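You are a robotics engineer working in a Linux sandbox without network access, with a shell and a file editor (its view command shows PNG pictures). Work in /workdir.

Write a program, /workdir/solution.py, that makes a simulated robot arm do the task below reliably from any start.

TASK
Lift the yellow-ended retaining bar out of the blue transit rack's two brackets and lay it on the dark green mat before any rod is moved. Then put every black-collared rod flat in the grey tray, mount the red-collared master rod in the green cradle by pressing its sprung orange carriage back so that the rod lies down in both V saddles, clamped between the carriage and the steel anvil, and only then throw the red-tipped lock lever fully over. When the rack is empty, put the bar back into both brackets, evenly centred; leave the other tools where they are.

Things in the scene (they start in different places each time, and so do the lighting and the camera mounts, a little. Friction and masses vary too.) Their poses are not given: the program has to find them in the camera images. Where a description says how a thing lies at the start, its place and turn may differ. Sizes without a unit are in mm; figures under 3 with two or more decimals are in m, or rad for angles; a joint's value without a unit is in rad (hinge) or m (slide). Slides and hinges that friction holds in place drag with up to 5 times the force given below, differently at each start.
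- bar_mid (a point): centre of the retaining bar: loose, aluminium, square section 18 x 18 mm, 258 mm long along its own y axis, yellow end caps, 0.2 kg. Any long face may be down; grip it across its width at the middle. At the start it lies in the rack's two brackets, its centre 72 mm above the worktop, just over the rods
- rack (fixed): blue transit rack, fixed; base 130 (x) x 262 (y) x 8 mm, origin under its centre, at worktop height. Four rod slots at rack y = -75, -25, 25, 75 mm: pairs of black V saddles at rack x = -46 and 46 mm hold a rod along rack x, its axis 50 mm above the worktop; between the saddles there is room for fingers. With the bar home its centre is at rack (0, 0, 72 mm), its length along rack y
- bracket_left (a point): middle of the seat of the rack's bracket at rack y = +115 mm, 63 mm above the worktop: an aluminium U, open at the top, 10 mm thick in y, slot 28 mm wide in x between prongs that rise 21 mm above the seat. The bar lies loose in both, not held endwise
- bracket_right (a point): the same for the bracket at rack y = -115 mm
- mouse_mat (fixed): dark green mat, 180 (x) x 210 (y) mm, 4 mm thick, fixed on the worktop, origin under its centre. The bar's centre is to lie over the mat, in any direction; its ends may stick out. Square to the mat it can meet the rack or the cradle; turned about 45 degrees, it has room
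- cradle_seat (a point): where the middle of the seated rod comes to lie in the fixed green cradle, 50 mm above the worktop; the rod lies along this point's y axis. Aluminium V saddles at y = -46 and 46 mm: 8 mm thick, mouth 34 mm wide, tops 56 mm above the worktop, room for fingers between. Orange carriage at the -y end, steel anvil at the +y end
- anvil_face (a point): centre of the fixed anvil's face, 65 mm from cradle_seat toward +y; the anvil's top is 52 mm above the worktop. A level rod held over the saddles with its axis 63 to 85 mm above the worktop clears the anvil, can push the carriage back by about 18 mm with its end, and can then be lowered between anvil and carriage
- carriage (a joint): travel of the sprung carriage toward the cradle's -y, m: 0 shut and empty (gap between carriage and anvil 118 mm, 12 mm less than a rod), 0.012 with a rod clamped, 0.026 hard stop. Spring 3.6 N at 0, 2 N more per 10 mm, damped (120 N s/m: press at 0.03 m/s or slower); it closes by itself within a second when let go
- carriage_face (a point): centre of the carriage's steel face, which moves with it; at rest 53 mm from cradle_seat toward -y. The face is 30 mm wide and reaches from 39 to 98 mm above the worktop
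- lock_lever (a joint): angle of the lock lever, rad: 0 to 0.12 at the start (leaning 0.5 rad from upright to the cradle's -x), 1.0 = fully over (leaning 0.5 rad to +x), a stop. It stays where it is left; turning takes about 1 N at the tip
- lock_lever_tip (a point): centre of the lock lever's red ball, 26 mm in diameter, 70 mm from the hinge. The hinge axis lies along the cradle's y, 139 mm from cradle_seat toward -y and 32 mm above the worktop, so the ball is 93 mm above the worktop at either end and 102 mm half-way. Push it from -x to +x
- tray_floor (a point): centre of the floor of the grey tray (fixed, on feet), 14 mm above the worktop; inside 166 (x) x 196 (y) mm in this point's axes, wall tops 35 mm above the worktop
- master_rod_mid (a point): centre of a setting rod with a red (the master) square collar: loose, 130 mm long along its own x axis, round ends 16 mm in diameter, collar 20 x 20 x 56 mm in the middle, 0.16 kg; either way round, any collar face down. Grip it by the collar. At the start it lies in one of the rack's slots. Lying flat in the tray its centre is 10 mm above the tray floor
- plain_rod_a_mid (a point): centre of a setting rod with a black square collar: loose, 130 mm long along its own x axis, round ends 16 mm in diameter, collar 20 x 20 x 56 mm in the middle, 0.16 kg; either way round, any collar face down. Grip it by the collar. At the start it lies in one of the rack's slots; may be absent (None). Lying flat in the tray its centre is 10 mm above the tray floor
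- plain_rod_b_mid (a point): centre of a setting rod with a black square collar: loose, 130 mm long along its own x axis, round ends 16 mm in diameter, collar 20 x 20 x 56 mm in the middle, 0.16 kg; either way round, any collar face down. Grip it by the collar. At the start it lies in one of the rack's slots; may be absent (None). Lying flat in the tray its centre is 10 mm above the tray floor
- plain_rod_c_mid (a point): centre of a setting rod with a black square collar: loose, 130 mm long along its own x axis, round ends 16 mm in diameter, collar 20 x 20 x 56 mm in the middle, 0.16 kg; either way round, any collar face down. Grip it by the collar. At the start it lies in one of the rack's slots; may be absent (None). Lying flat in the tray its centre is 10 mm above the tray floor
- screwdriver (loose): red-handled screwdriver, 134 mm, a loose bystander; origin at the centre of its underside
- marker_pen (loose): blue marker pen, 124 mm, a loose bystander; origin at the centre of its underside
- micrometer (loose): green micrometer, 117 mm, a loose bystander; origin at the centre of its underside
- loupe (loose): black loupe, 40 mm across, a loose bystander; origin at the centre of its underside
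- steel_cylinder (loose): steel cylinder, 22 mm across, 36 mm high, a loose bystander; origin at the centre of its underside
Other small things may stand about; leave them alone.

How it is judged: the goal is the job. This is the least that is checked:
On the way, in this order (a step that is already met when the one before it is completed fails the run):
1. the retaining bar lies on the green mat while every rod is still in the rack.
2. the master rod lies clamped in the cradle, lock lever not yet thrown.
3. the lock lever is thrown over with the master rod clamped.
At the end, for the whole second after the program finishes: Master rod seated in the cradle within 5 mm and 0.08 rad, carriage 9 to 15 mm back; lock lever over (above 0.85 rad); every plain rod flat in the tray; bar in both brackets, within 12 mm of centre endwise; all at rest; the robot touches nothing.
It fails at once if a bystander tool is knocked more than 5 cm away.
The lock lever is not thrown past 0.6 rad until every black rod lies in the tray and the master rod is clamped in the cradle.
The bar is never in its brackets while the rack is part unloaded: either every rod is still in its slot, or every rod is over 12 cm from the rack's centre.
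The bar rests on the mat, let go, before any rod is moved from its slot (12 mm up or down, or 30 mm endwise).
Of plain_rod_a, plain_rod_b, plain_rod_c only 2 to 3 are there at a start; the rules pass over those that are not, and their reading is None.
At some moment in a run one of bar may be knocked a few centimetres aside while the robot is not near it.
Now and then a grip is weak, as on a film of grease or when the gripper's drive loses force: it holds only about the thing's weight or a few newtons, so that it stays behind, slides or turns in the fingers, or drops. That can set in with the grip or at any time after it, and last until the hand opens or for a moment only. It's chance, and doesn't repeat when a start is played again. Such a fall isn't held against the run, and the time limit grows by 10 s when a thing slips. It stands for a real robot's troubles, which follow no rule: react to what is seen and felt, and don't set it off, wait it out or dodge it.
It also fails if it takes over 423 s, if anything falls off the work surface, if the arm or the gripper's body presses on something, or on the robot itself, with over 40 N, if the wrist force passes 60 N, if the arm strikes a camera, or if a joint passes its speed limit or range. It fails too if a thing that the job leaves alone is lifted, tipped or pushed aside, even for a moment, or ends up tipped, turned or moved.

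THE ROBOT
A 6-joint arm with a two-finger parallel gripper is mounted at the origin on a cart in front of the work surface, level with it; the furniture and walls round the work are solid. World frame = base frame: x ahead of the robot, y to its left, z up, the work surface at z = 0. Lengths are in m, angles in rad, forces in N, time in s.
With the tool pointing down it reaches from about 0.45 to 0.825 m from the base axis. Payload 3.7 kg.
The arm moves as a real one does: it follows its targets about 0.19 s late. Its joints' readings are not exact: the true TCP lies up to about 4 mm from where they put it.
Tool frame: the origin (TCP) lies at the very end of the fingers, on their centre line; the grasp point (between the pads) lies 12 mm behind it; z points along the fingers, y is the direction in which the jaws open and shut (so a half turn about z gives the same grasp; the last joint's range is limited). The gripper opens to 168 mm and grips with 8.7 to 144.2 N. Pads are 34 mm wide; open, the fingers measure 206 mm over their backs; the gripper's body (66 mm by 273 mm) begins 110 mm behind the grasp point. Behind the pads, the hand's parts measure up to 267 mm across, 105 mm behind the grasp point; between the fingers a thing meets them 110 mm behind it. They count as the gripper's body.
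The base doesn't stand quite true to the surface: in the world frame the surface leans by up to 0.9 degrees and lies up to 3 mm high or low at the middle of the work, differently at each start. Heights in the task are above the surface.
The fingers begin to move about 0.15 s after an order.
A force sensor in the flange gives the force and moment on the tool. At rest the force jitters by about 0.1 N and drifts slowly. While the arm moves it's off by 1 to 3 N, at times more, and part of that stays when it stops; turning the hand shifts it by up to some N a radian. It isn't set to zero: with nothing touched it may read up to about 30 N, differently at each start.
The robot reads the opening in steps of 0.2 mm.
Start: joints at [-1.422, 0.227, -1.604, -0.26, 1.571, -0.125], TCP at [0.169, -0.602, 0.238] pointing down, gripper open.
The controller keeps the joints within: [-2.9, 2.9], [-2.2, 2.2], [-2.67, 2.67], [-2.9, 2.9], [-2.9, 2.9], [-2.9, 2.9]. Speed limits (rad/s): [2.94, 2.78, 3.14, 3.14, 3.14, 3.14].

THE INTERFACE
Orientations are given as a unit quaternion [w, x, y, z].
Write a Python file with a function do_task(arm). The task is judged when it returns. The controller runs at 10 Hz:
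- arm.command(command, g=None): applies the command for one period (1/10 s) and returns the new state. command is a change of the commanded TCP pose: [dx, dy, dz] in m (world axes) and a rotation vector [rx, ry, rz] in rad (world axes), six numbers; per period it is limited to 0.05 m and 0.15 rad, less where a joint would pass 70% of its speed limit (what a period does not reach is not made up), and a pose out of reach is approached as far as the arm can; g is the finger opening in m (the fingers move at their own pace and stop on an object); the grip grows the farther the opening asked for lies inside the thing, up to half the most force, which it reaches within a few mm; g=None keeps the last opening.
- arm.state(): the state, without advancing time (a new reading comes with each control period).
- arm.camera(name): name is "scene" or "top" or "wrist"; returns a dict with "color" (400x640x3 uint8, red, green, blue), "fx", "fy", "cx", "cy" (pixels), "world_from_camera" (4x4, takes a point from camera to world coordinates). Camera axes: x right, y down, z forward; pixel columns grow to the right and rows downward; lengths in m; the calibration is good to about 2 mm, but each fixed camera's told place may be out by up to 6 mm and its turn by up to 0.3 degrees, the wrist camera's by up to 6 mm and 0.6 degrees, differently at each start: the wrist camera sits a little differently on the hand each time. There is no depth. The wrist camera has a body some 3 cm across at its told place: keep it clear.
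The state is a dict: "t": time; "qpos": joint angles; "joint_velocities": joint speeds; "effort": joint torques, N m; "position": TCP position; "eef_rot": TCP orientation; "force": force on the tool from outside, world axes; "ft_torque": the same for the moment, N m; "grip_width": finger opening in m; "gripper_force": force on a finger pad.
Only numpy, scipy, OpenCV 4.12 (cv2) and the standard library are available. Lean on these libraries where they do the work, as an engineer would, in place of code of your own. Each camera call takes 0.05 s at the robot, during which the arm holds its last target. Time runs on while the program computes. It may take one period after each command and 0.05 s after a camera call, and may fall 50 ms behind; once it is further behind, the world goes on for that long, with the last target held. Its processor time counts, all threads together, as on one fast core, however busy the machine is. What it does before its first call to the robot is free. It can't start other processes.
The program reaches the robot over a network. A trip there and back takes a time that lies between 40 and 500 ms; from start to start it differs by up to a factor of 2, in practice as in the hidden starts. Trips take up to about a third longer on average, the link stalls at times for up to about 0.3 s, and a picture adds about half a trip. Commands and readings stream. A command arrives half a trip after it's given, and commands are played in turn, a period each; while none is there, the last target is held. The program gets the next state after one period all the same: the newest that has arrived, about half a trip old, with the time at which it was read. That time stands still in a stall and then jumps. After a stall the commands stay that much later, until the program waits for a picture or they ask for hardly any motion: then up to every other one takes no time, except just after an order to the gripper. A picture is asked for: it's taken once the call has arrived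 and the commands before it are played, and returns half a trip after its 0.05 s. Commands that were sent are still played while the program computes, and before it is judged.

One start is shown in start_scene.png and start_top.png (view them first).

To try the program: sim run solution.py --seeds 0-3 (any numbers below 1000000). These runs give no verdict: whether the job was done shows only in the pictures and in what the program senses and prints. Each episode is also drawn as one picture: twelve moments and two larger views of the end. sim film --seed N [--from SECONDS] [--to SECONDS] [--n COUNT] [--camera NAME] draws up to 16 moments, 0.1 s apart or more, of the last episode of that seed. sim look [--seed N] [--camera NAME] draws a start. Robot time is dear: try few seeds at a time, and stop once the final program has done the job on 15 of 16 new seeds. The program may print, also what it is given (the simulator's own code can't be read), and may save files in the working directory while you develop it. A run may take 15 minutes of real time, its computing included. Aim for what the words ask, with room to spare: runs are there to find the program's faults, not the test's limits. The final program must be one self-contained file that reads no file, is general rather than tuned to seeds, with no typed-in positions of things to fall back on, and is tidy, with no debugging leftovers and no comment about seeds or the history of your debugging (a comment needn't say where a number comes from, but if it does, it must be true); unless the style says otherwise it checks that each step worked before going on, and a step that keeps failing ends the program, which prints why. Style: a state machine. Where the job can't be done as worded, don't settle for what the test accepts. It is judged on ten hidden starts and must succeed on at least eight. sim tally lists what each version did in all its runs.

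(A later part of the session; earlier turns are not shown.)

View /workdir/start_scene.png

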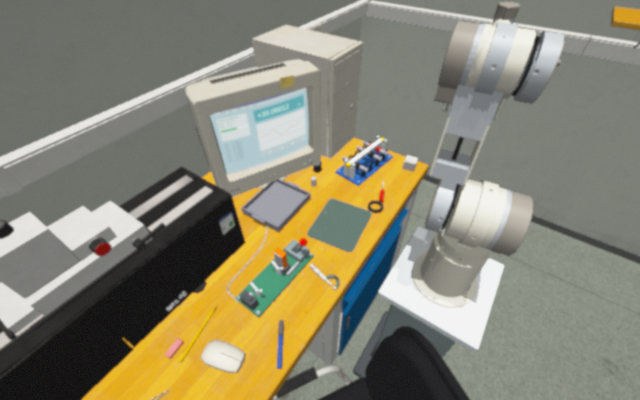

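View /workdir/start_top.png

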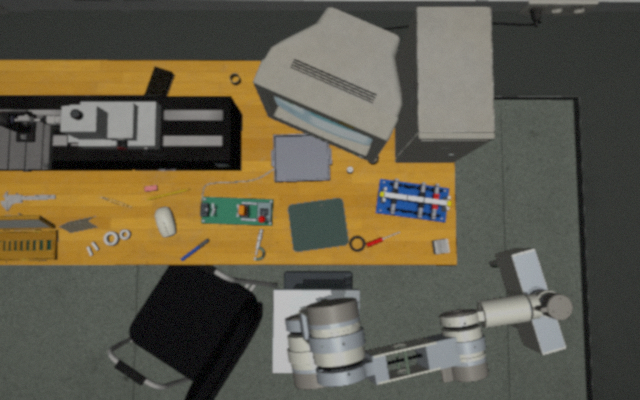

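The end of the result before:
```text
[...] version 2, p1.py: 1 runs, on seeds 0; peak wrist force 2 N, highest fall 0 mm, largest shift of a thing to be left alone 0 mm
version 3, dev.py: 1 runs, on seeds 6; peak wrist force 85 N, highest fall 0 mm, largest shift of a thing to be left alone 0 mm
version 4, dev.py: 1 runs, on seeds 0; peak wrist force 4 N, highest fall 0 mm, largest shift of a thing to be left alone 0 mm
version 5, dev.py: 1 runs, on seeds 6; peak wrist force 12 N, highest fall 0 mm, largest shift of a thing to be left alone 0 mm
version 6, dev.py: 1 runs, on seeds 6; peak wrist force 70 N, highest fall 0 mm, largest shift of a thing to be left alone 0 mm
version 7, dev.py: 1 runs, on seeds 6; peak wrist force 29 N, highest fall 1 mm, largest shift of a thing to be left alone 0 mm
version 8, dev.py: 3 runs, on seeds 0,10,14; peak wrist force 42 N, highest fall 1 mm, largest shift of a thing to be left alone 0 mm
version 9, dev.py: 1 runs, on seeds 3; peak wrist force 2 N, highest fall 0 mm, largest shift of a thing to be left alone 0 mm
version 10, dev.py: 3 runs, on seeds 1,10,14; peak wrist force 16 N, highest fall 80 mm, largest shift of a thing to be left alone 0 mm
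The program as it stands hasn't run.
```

```bash
cd /workdir; cat -n solution.py | sed -n 322,462p
```

```bash
cd /workdir; cat -n solution.py | sed -n 696,1000p
```

```bash
cd /workdir; cat -n solution.py | sed -n 1000,1400p
```

View /workdir/pics/film_14_1.png

```text
   322	
   323	    def view(self, picture, image, height):
   324	        grid = np.array([[self.STEP, 0, self.corner[0]], [0, self.STEP, self.corner[1]],
   325	                         [0, 0, height], [0, 0, 1]])
   326	        return cv2.warpPerspective(image, picture.projection() @ grid, (self.size, self.size),
   327	                                   flags=cv2.INTER_LINEAR | cv2.WARP_INVERSE_MAP)
   328	
   329	    def search(self, views, template, radius, count):
   330	        """The best places (x, y, index of the view, yaw) for a template(along, across)."""
   331	        reach = round(radius / self.STEP)
   332	        y, x = np.mgrid[-reach:reach + 1, -reach:reach + 1] * self.STEP
   333	        yaws = np.radians(np.arange(-90, 90, 4))
   334	        templates = [template(x * np.cos(yaw) + y * np.sin(yaw), y * np.cos(yaw) - x * np.sin(yaw))
   335	                     for yaw in yaws]
   336	        scores = np.array([[cv2.matchTemplate(view, weights.astype(np.float32), cv2.TM_CCORR)
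   337	                            for weights in templates] for view in views])
   338	        best = scores.max(axis=(0, 1))
   339	        peaks = np.argwhere(best == cv2.dilate(best, np.ones((9, 9), np.uint8)))
   340	        places = []
   341	        for row, column in sorted(peaks, key=lambda peak: -best[tuple(peak)])[:count]:
   342	            view, yaw = np.unravel_index(scores[..., row, column].argmax(), scores.shape[:2])
   343	            places.append((*(self.corner + (np.array([column, row]) + reach) * self.STEP),
   344	                           view, yaws[yaw]))
   345	        return places
   346	
   347	
   348	def spot_fixtures(top):
   349	    """Rough x, y and yaw of each fixture's outline in the overhead picture."""
   350	    plan = Plan((0.5, 0.0), 0.65)
   351	    places = {}
   352	    for name, (half_x, half_y, _, height) in OUTLINES.items():
   353	        def template(along, across):
   354	            weights = patch(along, across, 0.0, half_x, half_y, rim=0.015)
   355	            return np.dstack([weights, -weights])
   356	
   357	        view = plan.view(top, top.layers(name, "wood"), height)
   358	        x, y, _, yaw = plan.search([view], template, 0.17, 1)[0]
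   359	        places[name] = np.array([x, y, yaw])
   360	    x, y, yaw = places["cradle"]
   361	    arcs = [transform(lying(x, y, 0, yaw + extra) @ shift(y=SEAT_FROM_PLATE_CENTRE),
   362	                      [ball_centre(angle) + [0, side, 0] for angle in np.linspace(0, 1, 9)
   363	                       for side in (-0.015, 0, 0.015)]) for extra in (0, np.pi)]
   364	    redness = [sample(top.maps["red"], top.project(arc)[None]).sum() for arc in arcs]
   365	    places["cradle"][2] += np.pi * np.argmax(redness)
   366	    return places
   367	
   368	
   369	def ball_centre(angle):
   370	    lean = angle - LEVER_LEAN
   371	    return LEVER_HINGE + LEVER_LENGTH * np.array([np.sin(lean), 0, np.cos(lean)])
   372	
   373	
   374	def lever_angle(pictures, cradle):
   375	    """The lever's angle, from where on its arc the red ball is seen."""
   376	    angles = np.linspace(-0.1, 1.1, 121)
   377	    balls = transform(cradle, [ball_centre(angle) for angle in angles])
   378	    scores = 0
   379	    for picture in pictures:
   380	        distance = np.linalg.norm(balls.mean(axis=0) - picture.pose[:3, 3])
   381	        size = 2 * round(picture.intrinsics[0, 0] * BALL_RADIUS / distance) + 1
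   382	        disc = cv2.getStructuringElement(cv2.MORPH_ELLIPSE, (size, size)).astype(np.float32)
   383	        cover = cv2.filter2D(picture.maps["red"], -1, disc / disc.sum())
   384	        scores = scores + sample(cover, picture.project(balls)[None])[0] / len(pictures)
   385	    if scores.max() < 0.5:
   386	        raise Fault("the lever's ball is not to be seen")
   387	    return angles[scores.argmax()]
   388	
   389	
   390	class Matcher:
   391	    """Finds one kind of loose thing by laying its pattern over wrist pictures."""
   392	    HEIGHTS = np.arange(0.011, 0.09, 0.013)
   393	
   394	    def __init__(self, kind, pictures):
   395	        self.kind, self.pictures = kind, pictures
   396	        self.images = [cv2.GaussianBlur(picture.layers(kind.colour, "steel"), (0, 0), 1.0)
   397	                       for picture in pictures]
   398	        self.radius = kind.length / 2 + 0.008
   399	        self.along, self.across = np.meshgrid(np.linspace(-self.radius, self.radius, 109),
   400	                                              np.linspace(-0.018, 0.018, 25))
   401	        self.weights = self.template(self.along, self.across)
   402	
   403	    def template(self, along, across):
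   404	        return np.dstack([patch(along, across, *self.kind.coloured_part),
   405	                          0.5 * patch(along, across, *self.kind.steel_part)])
   406	
   407	    def strips(self, pose):
   408	        """From each picture, the strip in which a thing at this pose would show."""
   409	        centre, axis = pose[:3, 3], pose[:3, 0]
   410	        strips = []
   411	        for picture, image in zip(self.pictures, self.images):
   412	            facing = picture.pose[:3, 3] - centre
   413	            facing -= axis * (facing @ axis)
   414	            facing /= np.linalg.norm(facing)
   415	            points = (centre + facing * self.kind.width / 2 + self.along[..., None] * axis
   416	                      + self.across[..., None] * np.cross(facing, axis))
   417	            strips.append(sample(image, picture.project(points)))
   418	        return np.array(strips)
   419	
   420	    def score(self, pose):
   421	        return (self.strips(pose) * self.weights).sum() / len(self.pictures)
   422	
   423	    def front_contrast(self, pose):
   424	        """How well the colour stands out on the front half, the half that shows in the hand."""
   425	        return 2 * (self.strips(pose) * self.weights)[:, self.along > 0, 0].sum()
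   426	
   427	    def is_there(self, pose):
   428	        """Whether the colour stands out in every picture, and gives way to steel on both halves."""
   429	        strips = self.strips(pose)
   430	        contrasts = (strips * self.weights)[..., 0].sum(axis=(1, 2))
   431	        if contrasts.min() < 0.2 or contrasts.mean() < self.kind.least_contrast:
   432	            return False
   433	        for half in (self.along < 0, self.along > 0):
   434	            coloured, steel = (strips[:, half & (self.weights[..., part] > 0)].mean(axis=(0, 1))
   435	                               for part in (0, 1))
   436	            if coloured[0] - steel[0] < 0.25 or steel[1] < 0.5:
   437	                return False
   438	        return True
   439	
   440	    def refine(self, guess):
   441	        steps = np.diag([0.002, 0.002, 0.005, 0.03, 0.08])
   442	        fit = minimize(lambda p: 0.3 * p[4] ** 2 - self.score(lying(*p)), guess,
   443	                       method="Nelder-Mead",
   444	                       options={"initial_simplex": np.vstack([guess, guess + steps]),
   445	                                "xatol": 5e-4, "fatol": 1e-4, "maxfev": 300})
   446	        return lying(*fit.x)
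   447	
   448	    def find(self, near):
   449	        """Poses of all the things of this kind round about a point, best match first."""
   450	        plan = Plan(near, 0.14 + self.radius)
   451	        views = [sum(plan.view(picture, image, height + self.kind.width / 2)
   452	                     for picture, image in zip(self.pictures, self.images))
   453	                 for height in self.HEIGHTS]
   454	        found = []
   455	        count = 6 if self.kind is PLAIN else 2
   456	        for x, y, view, yaw in plan.search(views, self.template, self.radius, count):
   457	            pose = self.refine(np.array([x, y, self.HEIGHTS[view], yaw, 0.0]))
   458	            if pose[2, 3] < self.kind.highest and self.is_there(pose) and all(np.linalg.norm((pose - other)[:3, 3]) > 0.015
   459	                                           for other in found):
   460	                found.append(pose)
   461	        return found
   462
```

```text
   696	    def travel(self, goal):
   697	        """Goes to the goal along the least bowed curve that stays in reach and clear."""
   698	        points = self.finger_points(self.opening, self.state["grip_width"])
   699	        if self.grip:
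   700	            points = np.vstack([points, self.grip.underside()])
   701	
   702	        def clearance(pose):
   703	            return min(self.body_clearance(pose),
   704	                       distance_to_boxes(transform(pose, points), self.obstacles))
   705	
   706	        start, end = path_coordinates(self.target), path_coordinates(goal)
   707	        least = min(clearance(self.target), clearance(goal), BODY_MARGIN) - 0.002
   708	        size = min(np.linalg.norm(end - start), 0.3)
   709	        fractions = np.linspace(0, 1, 25)[1:-1]
   710	        bows = (0, 0.03, -0.03, 0.06, -0.06, 0.1, 0.15, 0.2)
   711	        shapes = sorted(itertools.product(bows, bows, (0, 0.05), (0, 0.1)), key=np.linalg.norm)
   712	        for berth, (first, second, lift, late) in itertools.product((0.05, 0.01), shapes):
   713	            def curve(u):
   714	                progress = u * u * (3 - 2 * u) if late else u
   715	                bow = 3 * u * (1 - u) * np.array([-first * (1 - u) - second * u, 0, lift, 0, 0, 0])
   716	                return path_pose(start + progress * (end - start) + bow)
   717	
   718	            poses = map(curve, fractions)
   719	            if all(reachable(pose) and clearance(pose) > least + berth * size * np.sin(np.pi * u)
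   720	                   for u, pose in zip(fractions, poses)):
   721	                self.follow(curve, TRAVEL_SPEED)
   722	                if not self.settle():
   723	                    self.resync()
   724	                    self.line(goal)
   725	                    self.settle()
   726	                return
   727	        raise Fault("there is no clear way to the next pose")
   728	
   729	    def feel(self, goal, speed, force=TOUCH_FORCE):
   730	        """Moves straight to the goal, or until something resists. Returns whether it did."""
   731	        way = (goal - self.target)[:3, 3]
   732	        way /= np.linalg.norm(way) + 1e-9
   733	        before = np.mean(self.forces[-2:], axis=0)
   734	
   735	        def resisted():
   736	            return (before - self.forces[-1]) @ way > force
   737	
   738	        if not self.line(goal, speed, resisted):
   739	            return True
   740	        for _ in range(9):
   741	            self.step()
   742	            self.check_grip()
   743	            if resisted():
   744	                self.retract()
   745	                return True
   746	            if np.linalg.norm((self.pose - goal)[:3, 3]) < 0.0005:
   747	                break
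   748	        return False
   749	
   750	    def set_fingers(self, opening):
   751	        self.opening = opening
   752	        for _ in range(25):
   753	            self.step()
   754	            if abs(self.state["grip_width"] - opening) < 0.001:
   755	                return
   756	
   757	    def close_on(self, width):
   758	        """Closes gently on a thing, giving way sideways if it holds one finger back."""
   759	        before, jaw_axis = np.mean(self.forces[-3:], axis=0), self.target[:3, 1]
   760	        self.set_fingers(width + 0.004)
   761	        for _ in range(60):
   762	            gap = self.state["grip_width"] - width
   763	            push = (self.forces[-1] - before) @ jaw_axis
   764	            if abs(push) > TOUCH_FORCE:
   765	                self.line(shift(*(jaw_axis * np.sign(push) * max(gap / 2, 0.0003))) @ self.target)
   766	                self.wait(7)
   767	            elif gap < 0.0007 or self.state["gripper_force"] > 15:
   768	                break
   769	            else:
   770	                self.squeeze(LIGHT_SQUEEZE * (1.6 if self.state["gripper_force"] > 3 else 2.6))
   771	                self.step()
   772	        self.opening = width - LIGHT_SQUEEZE
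   773	        self.wait(8)
   774	
   775	    def squeeze(self, amount):
   776	        self.opening = self.state["grip_width"] - amount
   777	
   778	    def trim_grip(self, force):
   779	        """Brings a steady grip, already well short of the most, to this force on each pad."""
   780	        self.opening += (self.state["gripper_force"] - force) / GRIP_STIFFNESS
   781	        self.wait(2)
   782	
   783	    def picture(self):
   784	        self.settle()
   785	        picture = Picture(self.arm.camera("wrist"))
   786	        picture.joints = joints_for(picture.pose @ np.linalg.inv(self.calibration.told_mount))
   787	        self.calibration.place(picture)
   788	        return picture
   789	
   790	    def view(self, point, yaw=0.0, offset=(0.0, 0.0), height=LOOK_HEIGHT):
   791	        """Takes a wrist picture of a point, with the hand open and leaning as it has to."""
   792	        for pull, lean in itertools.product((0, 0.03, -0.03, 0.06, -0.06, 0.1),
   793	                                            np.radians([10, 15, 5, 0, 20, -5, -10, -15])):
   794	            pose = turn("y", -lean) @ turn("z", yaw) @ DOWN
   795	            camera = pose @ self.calibration.mount
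   796	            sight = camera[:3, :3] @ [0, -0.13, 1]
   797	            aim = camera[:3, 3] + sight * (point[2] - height - camera[2, 3]) / sight[2]
   798	            pose = shift(*(point[:2] - aim[:2] + offset - [pull, 0]), height) @ pose
   799	            if reachable(pose) and self.body_clearance(pose) > 2 * BODY_MARGIN:
   800	                self.opening = FULLY_OPEN
   801	                self.travel(pose)
   802	                self.set_fingers(FULLY_OPEN)
   803	                return self.picture()
   804	        raise Fault("there is no room to look at the work")
   805	
   806	    def stereo(self, point, height=LOOK_HEIGHT):
   807	        side = 1 if self.target[1, 3] > point[1] else -1
   808	        return [self.view(point, 0.0, np.array([0.01, 0.04]) * sign, height)
   809	                for sign in (side, -side)]
   810	
   811	
   812	# ---------------------------------------------------------------- grips
   813	
   814	@dataclass(frozen=True)
   815	class Grip:
   816	    """How a thing sits in the fingers.
   817	
   818	    The hand is pitched about the jaws' axis, the TCP reaches depth past the thing's axis,
   819	    the thing's middle lies slide ahead of the fingers, and the jaws open to opening round it.
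   820	    """
   821	    kind: Kind
   822	    pitch: float
   823	    slide: float = 0.0
   824	    depth: float = 0.0
   825	    opening: float = 0.0
   826	
   827	    def hand(self, thing, roll=0.0):
   828	        """The hand's pose for the thing at this pose, rolled about the thing's axis."""
   829	        return (thing @ turn("x", roll) @ shift(x=-self.slide) @ turn("y", self.pitch) @ DOWN
   830	                @ shift(z=self.depth))
   831	
   832	    def thing(self, hand):
   833	        return hand @ np.linalg.inv(self.hand(np.eye(4)))
   834	
   835	    def underside(self):
   836	        return axis_points(self.kind, self.thing(np.eye(4)) @ shift(z=-self.kind.width / 2), 27)
   837	
   838	
   839	class GripPlanner:
   840	    """Chooses upright, deep grips that leave the hand clear where a thing is taken and laid."""
   841	    ROLLS = np.radians(sorted(range(-30, 31, 2), key=abs))
   842	    PITCHES = np.radians([0, -6, 6, -10, 10, -14, 14, -18, 18, -24, 24])
   843	    SLIDES = (0.0, -0.009, 0.009)
   844	    DEPTHS = np.arange(0.010, -0.0031, -0.001)
   845	
   846	    def __init__(self, robot, kind, loose_boxes, carry_height):
   847	        self.robot, self.kind, self.carry_height = robot, kind, carry_height
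   848	        self.boxes = np.array([*robot.obstacles, *loose_boxes])
   849	
   850	    def stance(self, grip, poses, rolls, depths):
   851	        """The least roll and the greatest depth that suit a thing at all these poses, or None."""
   852	        route = [*poses, raised(poses[0], self.carry_height)]
   853	        fingers = self.robot.finger_points(grip.opening, self.kind.width)
   854	        for roll in rolls:
   855	            if not self.robot.can_take(*(grip.hand(pose, roll) for pose in route)):
   856	                continue
   857	            fingers_fit = False
   858	            for depth in depths:
   859	                hands = [replace(grip, depth=depth).hand(pose, roll) for pose in route]
   860	                fingers_fit = all(distance_to_boxes(transform(hand, fingers), self.boxes)
   861	                                  > FINGER_MARGIN for hand in hands)
   862	                if fingers_fit and self.robot.can_take(*hands):
   863	                    return roll, depth
   864	            if not fingers_fit:
   865	                return None
   866	        return None
   867	
   868	    def picks(self, grip, thing):
   869	        """Ways to take the thing: (cost, its pose one way round or the other, opening, roll, depth)."""
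   870	        for start in (thing, thing @ END_FOR_END):
   871	            for cost, play in ((0.0, WIDE_PLAY), (0.3, NARROW_PLAY)):
   872	                opening = self.kind.width + play
   873	                stance = self.stance(replace(grip, opening=opening), [start], self.ROLLS, self.DEPTHS)
   874	                if stance and rolled_width(self.kind, stance[0]) < opening - 0.005:
   875	                    yield (cost + 2 * abs(stance[0]), start, opening, *stance)
   876	                    break
   877	
   878	    def placings(self, grip, goals, depths, budget=np.inf):
   879	        """For the cheapest goals that work: (cost, the thing's poses, roll, depth)."""
   880	        grip = replace(grip, opening=self.kind.width + NARROW_PLAY)
   881	        rolls = [0.0] if self.kind is PLAIN else self.ROLLS
   882	        placings = []
   883	        for cost, poses in goals:
   884	            if cost > min([budget] + [placing[0] for placing in placings]):
   885	                break
   886	            for way_round in (np.eye(4), END_FOR_END):
   887	                route = [pose @ way_round for pose in poses]
   888	                if stance := self.stance(grip, route, rolls, depths):
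   889	                    placings.append((cost + 2 * abs(stance[0]), route, *stance))
   890	        return placings
   891	
   892	    def transfer(self, thing, goals):
   893	        """The grip, the hand's pose to take the thing, and the goal's poses and roll.
   894	
   895	        goals holds (cost, poses the thing passes through), cheapest first.
   896	        """
   897	        best, lowest = None, np.inf
   898	        present_yaw = path_coordinates(self.robot.target)[3]
   899	        for slide, pitch in itertools.product(self.SLIDES, self.PITCHES):
   900	            grip, grip_cost = Grip(self.kind, pitch, slide), abs(pitch) + 80 * abs(slide)
   901	            if not goals or grip_cost + goals[0][0] >= lowest:
   902	                continue
   903	            picks = list(self.picks(grip, thing))
   904	            placings = self.placings(grip, goals, self.DEPTHS, lowest - grip_cost) if picks else []
   905	            for pick, placing in itertools.product(picks, placings):
   906	                pick_cost, start, opening, roll, depth = pick
   907	                goal_cost, route, goal_roll, goal_depth = placing
   908	                chosen = replace(grip, depth=min(depth, goal_depth), opening=opening)
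   909	                hand = chosen.hand(start, roll)
   910	                yaws = [present_yaw, path_coordinates(hand)[3],
   911	                        path_coordinates(chosen.hand(route[0], goal_roll))[3]]
   912	                cost = (grip_cost + pick_cost + goal_cost + 0.08 * np.abs(np.diff(yaws)).sum()
   913	                        + 30 * max(0.004 - chosen.depth, 0))
   914	                if cost < lowest:
   915	                    best, lowest = (chosen, hand, route, goal_roll), cost
   916	        if best is None:
   917	            raise Fault(f"the hand has no room to move the {self.kind.name} from where it lies")
   918	        return best
   919	
   920	
   921	# ---------------------------------------------------------------- the job
   922	
   923	class State(Enum):
   924	    SURVEY = auto()
   925	    CHECK_BAR_ON_MAT = auto()
   926	    LAY_BAR_ON_MAT = auto()
   927	    CHECK_PLAIN_RODS = auto()
   928	    STOW_PLAIN_ROD = auto()
   929	    CHECK_MASTER = auto()
   930	    MOUNT_MASTER = auto()
   931	    CHECK_LEVER = auto()
   932	    THROW_LEVER = auto()
   933	    CHECK_BAR_HOME = auto()
   934	    RETURN_BAR = auto()
   935	    RECOVER = auto()
   936	    DONE = auto()
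   937	    FAILED = auto()
   938	
   939	
   940	class Job:
   941	    """Each CHECK state looks, then passes on to the next step or to the action that is due.
   942	
   943	    An action leads back to its CHECK state, directly or, after a Fault, through RECOVER.
   944	    """
   945	
   946	    def __init__(self, arm):
   947	        self.top = Picture(arm.camera("top"))
   948	        told_mount = (np.linalg.inv(tool_pose(arm.state()["qpos"]))
   949	                      @ arm.camera("wrist")["world_from_camera"])
   950	        self.rough_places = spot_fixtures(self.top)
   951	        self.calibration = Calibration(told_mount, self.rough_places)
   952	        self.robot = Robot(arm, self.calibration)
   953	        self.rack = self.mat = self.tray = self.cradle = None
   954	        self.pictures, self.pictured = [], None
   955	        self.last_seen, self.drops = {}, []
   956	        self.kind = self.thing = None
   957	        self.plain_count, self.stowed = 0, []
   958	        self.step, self.trouble = State.SURVEY, ""
   959	
   960	    def run(self):
   961	        state, tries = State.SURVEY, Counter()
   962	        while state not in (State.DONE, State.FAILED):
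   963	            if state.name.startswith("CHECK"):
   964	                self.step = state
   965	            else:
   966	                attempt = state, self.step, len(self.stowed)
   967	                tries[attempt] += 1
   968	                if tries[attempt] > MAX_TRIES:
   969	                    self.report(f"giving up, {self.step.name} keeps failing: {self.trouble}")
   970	                    state = State.FAILED
   971	                    continue
   972	            self.report(state.name)
   973	            try:
   974	                state = getattr(self, state.name.lower())()
   975	            except Fault as fault:
   976	                self.trouble = str(fault)
   977	                self.report(self.trouble)
   978	                state = State.RECOVER
   979	        self.report(state.name)
   980	
   981	    def report(self, text):
   982	        print(f"{self.robot.state['t']:6.1f} s  {text}")
   983	
   984	    # Where things belong.
   985	
   986	    def bar_home(self):
   987	        return self.rack @ lying(0, 0, BAR_HOME_HEIGHT, np.pi / 2)
   988	
   989	    def seat(self, along=0.0, height=ROD_AXIS_HEIGHT):
   990	        return self.cradle @ lying(0, along, height, np.pi / 2)
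   991	
   992	    def rack_slots(self):
   993	        return [self.rack @ shift(0, y, ROD_AXIS_HEIGHT) for y in (0.075, 0.025, -0.025, -0.075)]
   994	
   995	    def in_tray(self, rod):
   996	        ends = transform(np.linalg.inv(self.tray), axis_points(PLAIN, rod))
   997	        return (np.all(np.abs(ends[:, :2]) < TRAY_HALF_INSIDE + 0.002) and abs(rod[2, 0]) < 0.15
   998	                and abs(rod[2, 3] - TRAY_FLOOR - PLAIN.width / 2) < 0.009)
   999	
  1000	    def is_stowed(self, rod):
```

```text
  1000	    def is_stowed(self, rod):
  1001	        return any(lies_at(rod, other, 0.01, 0.01, 0.2) for other in self.stowed)
  1002	
  1003	    def is_seated(self, rod):
  1004	        along, across, height = (np.linalg.inv(self.seat()) @ rod)[:3, 3]
  1005	        return (abs(along) < 0.004 and abs(across) < 0.004 and -0.008 < height < 0.0035
  1006	                and abs(rod[:3, 0] @ self.seat()[:3, 0]) > np.cos(0.065))
  1007	
  1008	    def mat_spots(self):
  1009	        """Goals for the bar near the mat's middle, cheaper the more room they leave."""
  1010	        plan = Plan(self.mat[:3, 3], 0.25)
  1011	        on_mat = transform(np.linalg.inv(self.mat), plan.points())
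  1012	        inset = np.min(OUTLINES["mat"][:2] - np.abs(on_mat[..., :2]), axis=-1)
  1013	        overhead = Plan(self.rough_places["mat"], 0.25)
  1014	        colours = overhead.view(self.top, self.top.rgb, 0.0)
  1015	        like_mat = np.abs(colours - np.median(colours[inset > 0.02], axis=0)).max(axis=-1) < 60
  1016	        free = ((overhead.view(self.top, self.top.maps["wood"], 0.0) > 0.5)
  1017	                | (np.abs(inset) < 0.009) | ((inset > 0) & like_mat))
  1018	        room = cv2.distanceTransform(free.astype(np.uint8), cv2.DIST_L2, 5) * plan.STEP
  1019	        spots = []
  1020	        for x, y, yaw in itertools.product((0.015, 0.03), (-0.02, 0, 0.02), range(0, 180, 10)):
  1021	            bar = shift(x, y) @ lying(*self.mat[:2, 3], MAT_TOP + BAR.width / 2, np.radians(yaw))
  1022	            gap = sample(room, plan.cells(axis_points(BAR, bar, 25))[None]).min()
  1023	            if gap > 0.018:
  1024	                spots.append((15 * max(0.05 - gap, 0) + np.hypot(x, y), [bar]))
  1025	        return sorted(spots, key=lambda spot: spot[0])[:16]
  1026	
  1027	    @cached_property
  1028	    def tray_places(self):
  1029	        """(cost, pose) of the places in the empty tray where the hand can lay a rod."""
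  1030	        finger_back = (PLAIN.width + NARROW_PLAY) / 2 + FINGER_THICKNESS
  1031	        outline = [*itertools.product((-0.068, 0.068), (-0.011, 0.011), [0]),
  1032	                   *itertools.product((-0.022, 0.022), (-finger_back, finger_back), [0])]
  1033	        places = []
  1034	        for along, across, yaw in itertools.product((-0.008, 0.008), np.linspace(-0.06, 0.06, 25),
  1035	                                                    np.radians(range(-20, 111, 10))):
  1036	            local = turn("z", yaw) @ shift(along, across, TRAY_FLOOR + PLAIN.width / 2)
  1037	            if np.any(np.abs(transform(local, outline)[:, :2]) > TRAY_HALF_INSIDE - 0.004):
  1038	                continue
  1039	            rod = self.tray @ local
  1040	            for pitch in np.radians([0, -6, -10, -14, -18]):
  1041	                if self.robot.can_take(Grip(PLAIN, pitch, depth=0.007).hand(rod)):
  1042	                    places.append((abs(pitch) + 0.3 * abs(yaw), rod))
  1043	                    break
  1044	        return places
  1045	
  1046	    def tray_spots(self):
  1047	        """Free goals for a rod in the tray, cheaper the more room they leave for the rest.
  1048	
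  1049	        Where the fingers have no room beside a neighbour, the rod is let go from just above it.
  1050	        """
  1051	        if not self.tray_places:
  1052	            return []
  1053	        costs, rods = map(np.array, zip(*self.tray_places))
  1054	        rod_gap, finger_gap = (gaps.min(axis=1, initial=1.0) for gaps in spacing(rods, self.stowed))
  1055	        fits = rod_gap > 0.024
  1056	        free = fits & (finger_gap > 0.0445)
  1057	        costs += np.where(free, 0, 3 - 20 * np.minimum(finger_gap, 0.05))
  1058	        rod_gaps, finger_gaps = spacing(rods, rods)
  1059	        still_to_come = self.plain_count - len(self.stowed) - 1
  1060	        for usable, apart in ((fits, rod_gaps > 0.028), (free, (rod_gaps > 0.028) & (finger_gaps > 0.048))):
  1061	            apart = 1.0 * (apart & usable)
  1062	            if still_to_come > 0:
  1063	                ways_on = (apart if still_to_come == 1 else apart @ apart * apart).sum(axis=1)
  1064	                costs -= 0.1 * np.log(ways_on + 1e-5)
  1065	        return [(costs[i], [rods[i] if free[i] else shift(z=PLAIN.width) @ rods[i]])
  1066	                for i in np.argsort(costs) if fits[i]]
  1067	
  1068	    # Looking.
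  1069	
  1070	    def look(self, kind, point):
  1071	        """The things of a kind near a point; fresh pictures of that point are used again."""
  1072	        point = np.r_[point[:2], 0.04]
  1073	        if self.pictured is None or np.linalg.norm(self.pictured - point) > 0.04:
  1074	            self.pictures = self.robot.stereo(point, LOOK_HEIGHT + (0.04 if kind is BAR else 0))
  1075	            self.pictured = point
  1076	        return Matcher(kind, self.pictures).find(point)
  1077	
  1078	    def search(self, kind, wanted=lambda thing: True):
  1079	        """Looks for a thing where it was last, and then all over the work, nearest first."""
  1080	        rack, mat, tray, cradle = (f[:3, 3] for f in (self.rack, self.mat, self.tray, self.cradle))
  1081	        stations = [rack, mat, tray, cradle, (rack + mat) / 2, (rack + tray) / 2, (mat + cradle) / 2]
  1082	        first = self.last_seen[kind]
  1083	        stations.sort(key=lambda station: np.linalg.norm(station - first))
  1084	        for point in [first, *self.drops[:2], *stations]:
  1085	            for thing in filter(wanted, self.look(kind, point)):
  1086	                self.last_seen[kind] = thing[:3, 3]
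  1087	                return thing
  1088	            self.pictured = None
  1089	        raise Fault(f"the {kind.name} is nowhere to be seen")
  1090	
  1091	    def check_hold(self):
  1092	        """Looks at the thing in the hand. Returns how far it has slid since the last look."""
  1093	        picture, grip = self.robot.picture(), self.robot.grip
  1094	        matcher = Matcher(grip.kind, [picture])
  1095	        thing = grip.thing(self.calibration.true_pose(picture.joints))
  1096	        slides = np.arange(-0.015, 0.0151, 0.0005)
  1097	        slide = max(slides, key=lambda slide: matcher.score(thing @ shift(x=slide)))
  1098	        if matcher.front_contrast(thing @ shift(x=slide)) < 0.5 or abs(grip.slide + slide) > 0.012:
  1099	            raise Fault(f"the {grip.kind.name} has moved in the fingers")
  1100	        self.robot.grip = replace(grip, slide=grip.slide + slide)
  1101	        return slide
  1102	
  1103	    # Handling.
  1104	
  1105	    def at_rest(self, kind, thing):
  1106	        """A measured pose, corrected for what the thing is seen to rest on."""
  1107	        if kind is BAR and lies_at(thing, self.bar_home(), 0.015, 0.007, 0.05):
  1108	            return lying(*thing[:2, 3], BAR_HOME_HEIGHT, heading(thing))
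  1109	        for slot in self.rack_slots():
  1110	            if kind is not BAR and lies_at(thing, slot, 0.02, 0.007, 0.08):
  1111	                return slot @ shift(x=(np.linalg.inv(slot) @ thing)[0, 3])
  1112	        height = thing[2, 3] - distance_to_boxes(thing[None, :3, 3], self.robot.obstacles)
  1113	        if max(abs(thing[2, 3] - height - kind.width / 2), abs(thing[2, 0]) * kind.length / 2) < 0.0065:
  1114	            return lying(*thing[:2, 3], height + kind.width / 2, heading(thing))
  1115	        return thing
  1116	
  1117	    def loose_boxes(self, kind, thing):
  1118	        """Boxes over the other loose things that the fingers could meet."""
  1119	        others = [(PLAIN, rod) for rod in self.stowed]
  1120	        racked = any(lies_at(thing, slot, 0.02, 0.001, 0.01) for slot in self.rack_slots())
  1121	        if racked or self.step is State.CHECK_BAR_ON_MAT:
  1122	            others += [(PLAIN, slot) for slot in self.rack_slots()]
  1123	        elif kind is not BAR:
  1124	            others += [(other, pose) for other in (BAR, PLAIN, MASTER)
  1125	                       for pose in Matcher(other, self.pictures).find(thing[:3, 3])]
  1126	        return [box for other, pose in others for box in boxes_over(other, pose)
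  1127	                if other.length != kind.length or not lies_at(thing, pose, 0.02, 0.01, 0.2)]
  1128	
  1129	    def fetch(self, kind, goals, carry_height):
  1130	        """Takes self.thing and brings it over the best goal. Returns that goal's poses and roll."""
  1131	        robot, self.kind = self.robot, kind
  1132	        thing = self.at_rest(kind, self.thing)
  1133	        carry_height = max(carry_height, thing[2, 3] + 0.03)
  1134	        planner = GripPlanner(robot, kind, self.loose_boxes(kind, thing), carry_height)
  1135	        grip, hand, route, roll = planner.transfer(thing, goals)
  1136	        self.pictured = None
  1137	        robot.opening = grip.opening
  1138	        robot.travel(raised(hand, HOVER_HEIGHT))
  1139	        robot.set_fingers(robot.opening)
  1140	        if kind is BAR and Matcher(BAR, [robot.picture()]).front_contrast(grip.thing(hand)) < 0.4:
  1141	            raise Fault("the bar has moved since it was seen")
  1142	        robot.line(shift(z=kind.width + 0.005) @ hand)
  1143	        if robot.feel(hand, PUSH_SPEED):
  1144	            raise Fault(f"the fingers cannot get down beside the {kind.name}")
  1145	        robot.close_on(kind.width)
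  1146	        if robot.state["grip_width"] > 1.45 * kind.width:
  1147	            raise Fault(f"the fingers did not close on the {kind.name}")
  1148	        robot.grip = grip
  1149	        robot.line(shift(z=0.005) @ robot.target, PUSH_SPEED)
  1150	        robot.opening = kind.width - FIRM_SQUEEZE
  1151	        robot.line(shift(z=carry_height - thing[2, 3]) @ hand)
  1152	        robot.travel(grip.hand(raised(route[0], carry_height), roll))
  1153	        return route, roll
  1154	
  1155	    def lower(self, goal, roll, slow_from=0.015):
  1156	        """Lowers the held thing in a light grip until it rests at the goal or meets something."""
  1157	        robot = self.robot
  1158	        corner = (rolled_width(self.kind, roll) - self.kind.width) / 2
  1159	        hand = shift(z=corner + 0.0005) @ robot.grip.hand(goal, roll)
  1160	        robot.squeeze(LIGHT_SQUEEZE)
  1161	        if not robot.feel(shift(z=slow_from) @ hand, LIFT_SPEED * 0.6):
  1162	            robot.trim_grip(12.0)
  1163	            robot.feel(hand, PUSH_SPEED / 2)
  1164	
  1165	    def let_go(self):
  1166	        robot = self.robot
  1167	        self.last_seen[self.kind] = robot.pose[:3, 3]
  1168	        robot.grip = None
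  1169	        robot.set_fingers(self.kind.width + NARROW_PLAY)
  1170	        robot.wait(2)
  1171	        robot.rise()
  1172	
  1173	    # The states.
  1174	
  1175	    def survey(self):
  1176	        robot, fixtures = self.robot, self.calibration.fixtures
  1177	        rack, mat, tray, cradle = (fixtures[name][:3, 3] for name in OUTLINES)
  1178	        pictures = [robot.view(rack, -np.pi / 2, (-0.03, 0), 0.17)]
  1179	        robot.resync()
  1180	        pictures += [robot.view(mat, 0.0, (0.03, 0), 0.2),
  1181	                     robot.view(cradle, np.pi / 2, (-0.03, 0), 0.17),
  1182	                     robot.view(cradle), robot.view(tray, 0.0, (0, 0), 0.19)]
  1183	        self.pictured = np.r_[rack[:2], 0.04]
  1184	        self.pictures = robot.stereo(self.pictured, LOOK_HEIGHT + 0.02)
  1185	        self.calibration.fit(pictures + self.pictures)
  1186	        self.rack, self.mat, self.tray, plate = (self.calibration.fixtures[n] for n in OUTLINES)
  1187	        self.cradle = plate @ shift(y=SEAT_FROM_PLATE_CENTRE)
  1188	        solids = [box for name in SOLIDS for box in placed_boxes(getattr(self, name), SOLIDS[name])]
  1189	        robot.obstacles = np.array(CELL + solids + placed_boxes(self.cradle, [LEVER_SWEEP]))
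  1190	        self.last_seen = dict.fromkeys((BAR, PLAIN, MASTER), self.rack[:3, 3])
  1191	        return State.CHECK_BAR_ON_MAT
  1192	
  1193	    def check_bar_on_mat(self):
  1194	        self.thing = self.search(BAR)
  1195	        local = np.linalg.inv(self.mat) @ self.thing
  1196	        if (np.all(np.abs(local[:2, 3]) < np.array(OUTLINES["mat"][:2]) - 0.015)
  1197	                and axis_points(BAR, local)[:, 2].max() < MAT_TOP + BAR.width / 2 + 0.007):
  1198	            return State.CHECK_PLAIN_RODS
  1199	        self.trouble = "the bar does not lie on the mat"
  1200	        return State.LAY_BAR_ON_MAT
  1201	
  1202	    def lay_bar_on_mat(self):
  1203	        (goal,), roll = self.fetch(BAR, self.mat_spots(), 0.115)
  1204	        self.lower(goal, roll)
  1205	        self.let_go()
  1206	        return State.CHECK_BAR_ON_MAT
  1207	
  1208	    def check_plain_rods(self):
  1209	        astray = []
  1210	        if self.plain_count:
  1211	            rods = self.look(PLAIN, self.tray[:3, 3])
  1212	            self.stowed = []
  1213	            for rod in sorted(filter(self.in_tray, rods), key=lambda rod: rod[2, 3]):
  1214	                if np.all(spacing([rod], self.stowed)[0] > 0.011):
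  1215	                    self.stowed.append(rod)
  1216	            astray = [rod for rod in rods if not self.is_stowed(rod)]
  1217	        if not astray:
  1218	            astray = [rod for rod in self.look(PLAIN, self.rack[:3, 3]) if not self.is_stowed(rod)]
  1219	        self.plain_count = int(np.clip(len(self.stowed) + len(astray), max(self.plain_count, 2), 3))
  1220	        if not astray and len(self.stowed) >= self.plain_count:
  1221	            return State.CHECK_MASTER
  1222	        self.thing = (max(astray, key=lambda rod: rod[2, 3] + 0.1 * rod[1, 3]) if astray
  1223	                      else self.search(PLAIN, lambda rod: not self.is_stowed(rod)))
  1224	        self.trouble = "a black rod does not lie flat in the tray"
  1225	        return State.STOW_PLAIN_ROD
  1226	
  1227	    def stow_plain_rod(self):
  1228	        (goal,), roll = self.fetch(PLAIN, self.tray_spots(), 0.112)
  1229	        self.lower(goal, roll)
  1230	        self.let_go()
  1231	        return State.CHECK_PLAIN_RODS
  1232	
  1233	    def check_master(self):
  1234	        self.thing = self.search(MASTER)
  1235	        if self.is_seated(self.thing):
  1236	            return State.CHECK_LEVER
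  1237	        self.trouble = "the master rod is not seated in the cradle"
  1238	        return State.MOUNT_MASTER
  1239	
  1240	    def mount_master(self):
  1241	        robot = self.robot
  1242	        route = [self.seat(PRESS_START, PRESS_HEIGHT), self.seat(PRESS_END, PRESS_HEIGHT),
  1243	                 self.seat(PRESS_END)]
  1244	        (ready, pressed, down), roll = self.fetch(MASTER, [(0, route)], 0.14)
  1245	        self.check_hold()
  1246	        if robot.feel(robot.grip.hand(ready, roll), LIFT_SPEED / 2):
  1247	            raise Fault("the master rod met something over the cradle")
  1248	        for _ in range(2):
  1249	            robot.feel(robot.grip.hand(pressed, roll), PUSH_SPEED * 0.75, 16.0)
  1250	            if abs(self.check_hold()) < 0.0025:
  1251	                break
  1252	        else:
  1253	            robot.line(robot.grip.hand(ready, roll), PUSH_SPEED)
  1254	            raise Fault("the master rod slides in the fingers when it presses the carriage")
  1255	        robot.squeeze(LIGHT_SQUEEZE)
  1256	        robot.wait(9)
  1257	        robot.trim_grip(14.0)
  1258	        seated = robot.grip.hand(down, roll)
  1259	        if not robot.feel(shift(z=0.002) @ seated, PUSH_SPEED / 2, 9.0):
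  1260	            robot.feel(shift(z=-0.006) @ seated, CREEP_SPEED, 4.0)
  1261	        self.let_go()
  1262	        return State.CHECK_MASTER
  1263	
  1264	    def check_lever(self):
  1265	        if not self.is_seated(self.search(MASTER)):
  1266	            return State.CHECK_MASTER
  1267	        if lever_angle(self.pictures, self.cradle) > 0.93:
  1268	            return State.CHECK_BAR_HOME
  1269	        self.trouble = "the lever is not fully over"
  1270	        return State.THROW_LEVER
  1271	
  1272	    def throw_lever(self):
  1273	        """Rolls the ball over with the side of the closed fingers, and feels for the stop."""
  1274	        robot, forward = self.robot, self.cradle[:3, 0]
  1275	
  1276	        def pusher(angle, lean):
  1277	            """Rising on the ball as it turns keeps friction from locking the lever."""
  1278	            tip = ball_centre(angle) - [BALL_RADIUS + PAD_HALF_WIDTH, 0, 0]
  1279	            reach = np.interp(angle, (0.0, 0.5), (0.016, 0.007))
  1280	            return self.cradle @ shift(*tip) @ turn("y", lean) @ DOWN @ shift(z=reach)
  1281	
  1282	        def stroke(u):
  1283	            return pusher(-0.13 + 1.09 * u, np.interp(u, (0, 1), leans))
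  1284	
  1285	        for leans in sorted(itertools.product(GripPlanner.PITCHES, repeat=2), key=np.linalg.norm):
  1286	            poses = [stroke(u) for u in np.linspace(0, 1.05, 7)]
  1287	            if robot.can_take(*poses, *(raised(pose, HOVER_HEIGHT) for pose in poses)):
  1288	                break
  1289	        else:
  1290	            raise Fault("the hand cannot reach the lever")
  1291	        self.pictured = None
  1292	        robot.opening = 0.0005
  1293	        robot.travel(raised(poses[0], HOVER_HEIGHT))
  1294	        robot.set_fingers(robot.opening)
  1295	        if robot.feel(poses[0], LIFT_SPEED / 2):
  1296	            raise Fault("the fingers cannot get down beside the lever")
  1297	        robot.follow(stroke, PUSH_SPEED)
  1298	        robot.settle()
  1299	        robot.feel(shift(*(0.006 * forward)) @ robot.target, CREEP_SPEED, 4.0)
  1300	        robot.line(shift(*(-0.008 * forward)) @ robot.target)
  1301	        robot.rise()
  1302	        return State.CHECK_LEVER
  1303	
  1304	    def check_bar_home(self):
  1305	        self.thing = self.search(BAR)
  1306	        if lies_at(self.thing, self.bar_home(), 0.006, 0.007, 0.05):
  1307	            return State.DONE
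  1308	        self.trouble = "the bar does not lie centred in both brackets"
  1309	        return State.RETURN_BAR
  1310	
  1311	    def return_bar(self):
  1312	        (home,), roll = self.fetch(BAR, [(0, [self.bar_home()])], 0.125)
  1313	        self.check_hold()
  1314	        self.robot.line(self.robot.grip.hand(raised(home, 0.125), roll))
  1315	        self.lower(home, roll, slow_from=0.028)
  1316	        self.let_go()
  1317	        return State.CHECK_BAR_HOME
  1318	
  1319	    def recover(self):
  1320	        """Frees the hand. A thing still in it is laid down, to be gripped afresh."""
  1321	        robot = self.robot
  1322	        self.pictured = None
  1323	        if robot.grip:
  1324	            self.set_down()
  1325	        elif self.kind and robot.opening < self.kind.width + NARROW_PLAY:
  1326	            self.drops.insert(0, robot.pose[:3, 3])
  1327	            self.let_go()
  1328	        robot.rise()
  1329	        return self.step
  1330	
  1331	    def set_down(self):
  1332	        robot = self.robot
  1333	        spots = {BAR: self.mat_spots, PLAIN: self.tray_spots,
  1334	                 MASTER: lambda: [(0, [slot]) for slot in self.rack_slots()]}[self.kind]()
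  1335	        stowed = [box for rod in self.stowed for box in boxes_over(PLAIN, rod)]
  1336	        placings = GripPlanner(robot, self.kind, stowed, LOOK_HEIGHT).placings(
  1337	            robot.grip, [(cost, [shift(z=0.003) @ spot]) for cost, (spot,) in spots],
  1338	            [robot.grip.depth])
  1339	        if not placings:
  1340	            raise Fault(f"there is nowhere to lay the {self.kind.name} down")
  1341	        _, (goal,), roll, _ = min(placings, key=lambda placing: placing[0])
  1342	        robot.rise(LOOK_HEIGHT)
  1343	        robot.travel(robot.grip.hand(raised(goal, LOOK_HEIGHT), roll))
  1344	        self.lower(goal, roll, slow_from=0.025)
  1345	        self.let_go()
  1346	
  1347	
  1348	def do_task(arm):
  1349	    Job(arm).run()
```

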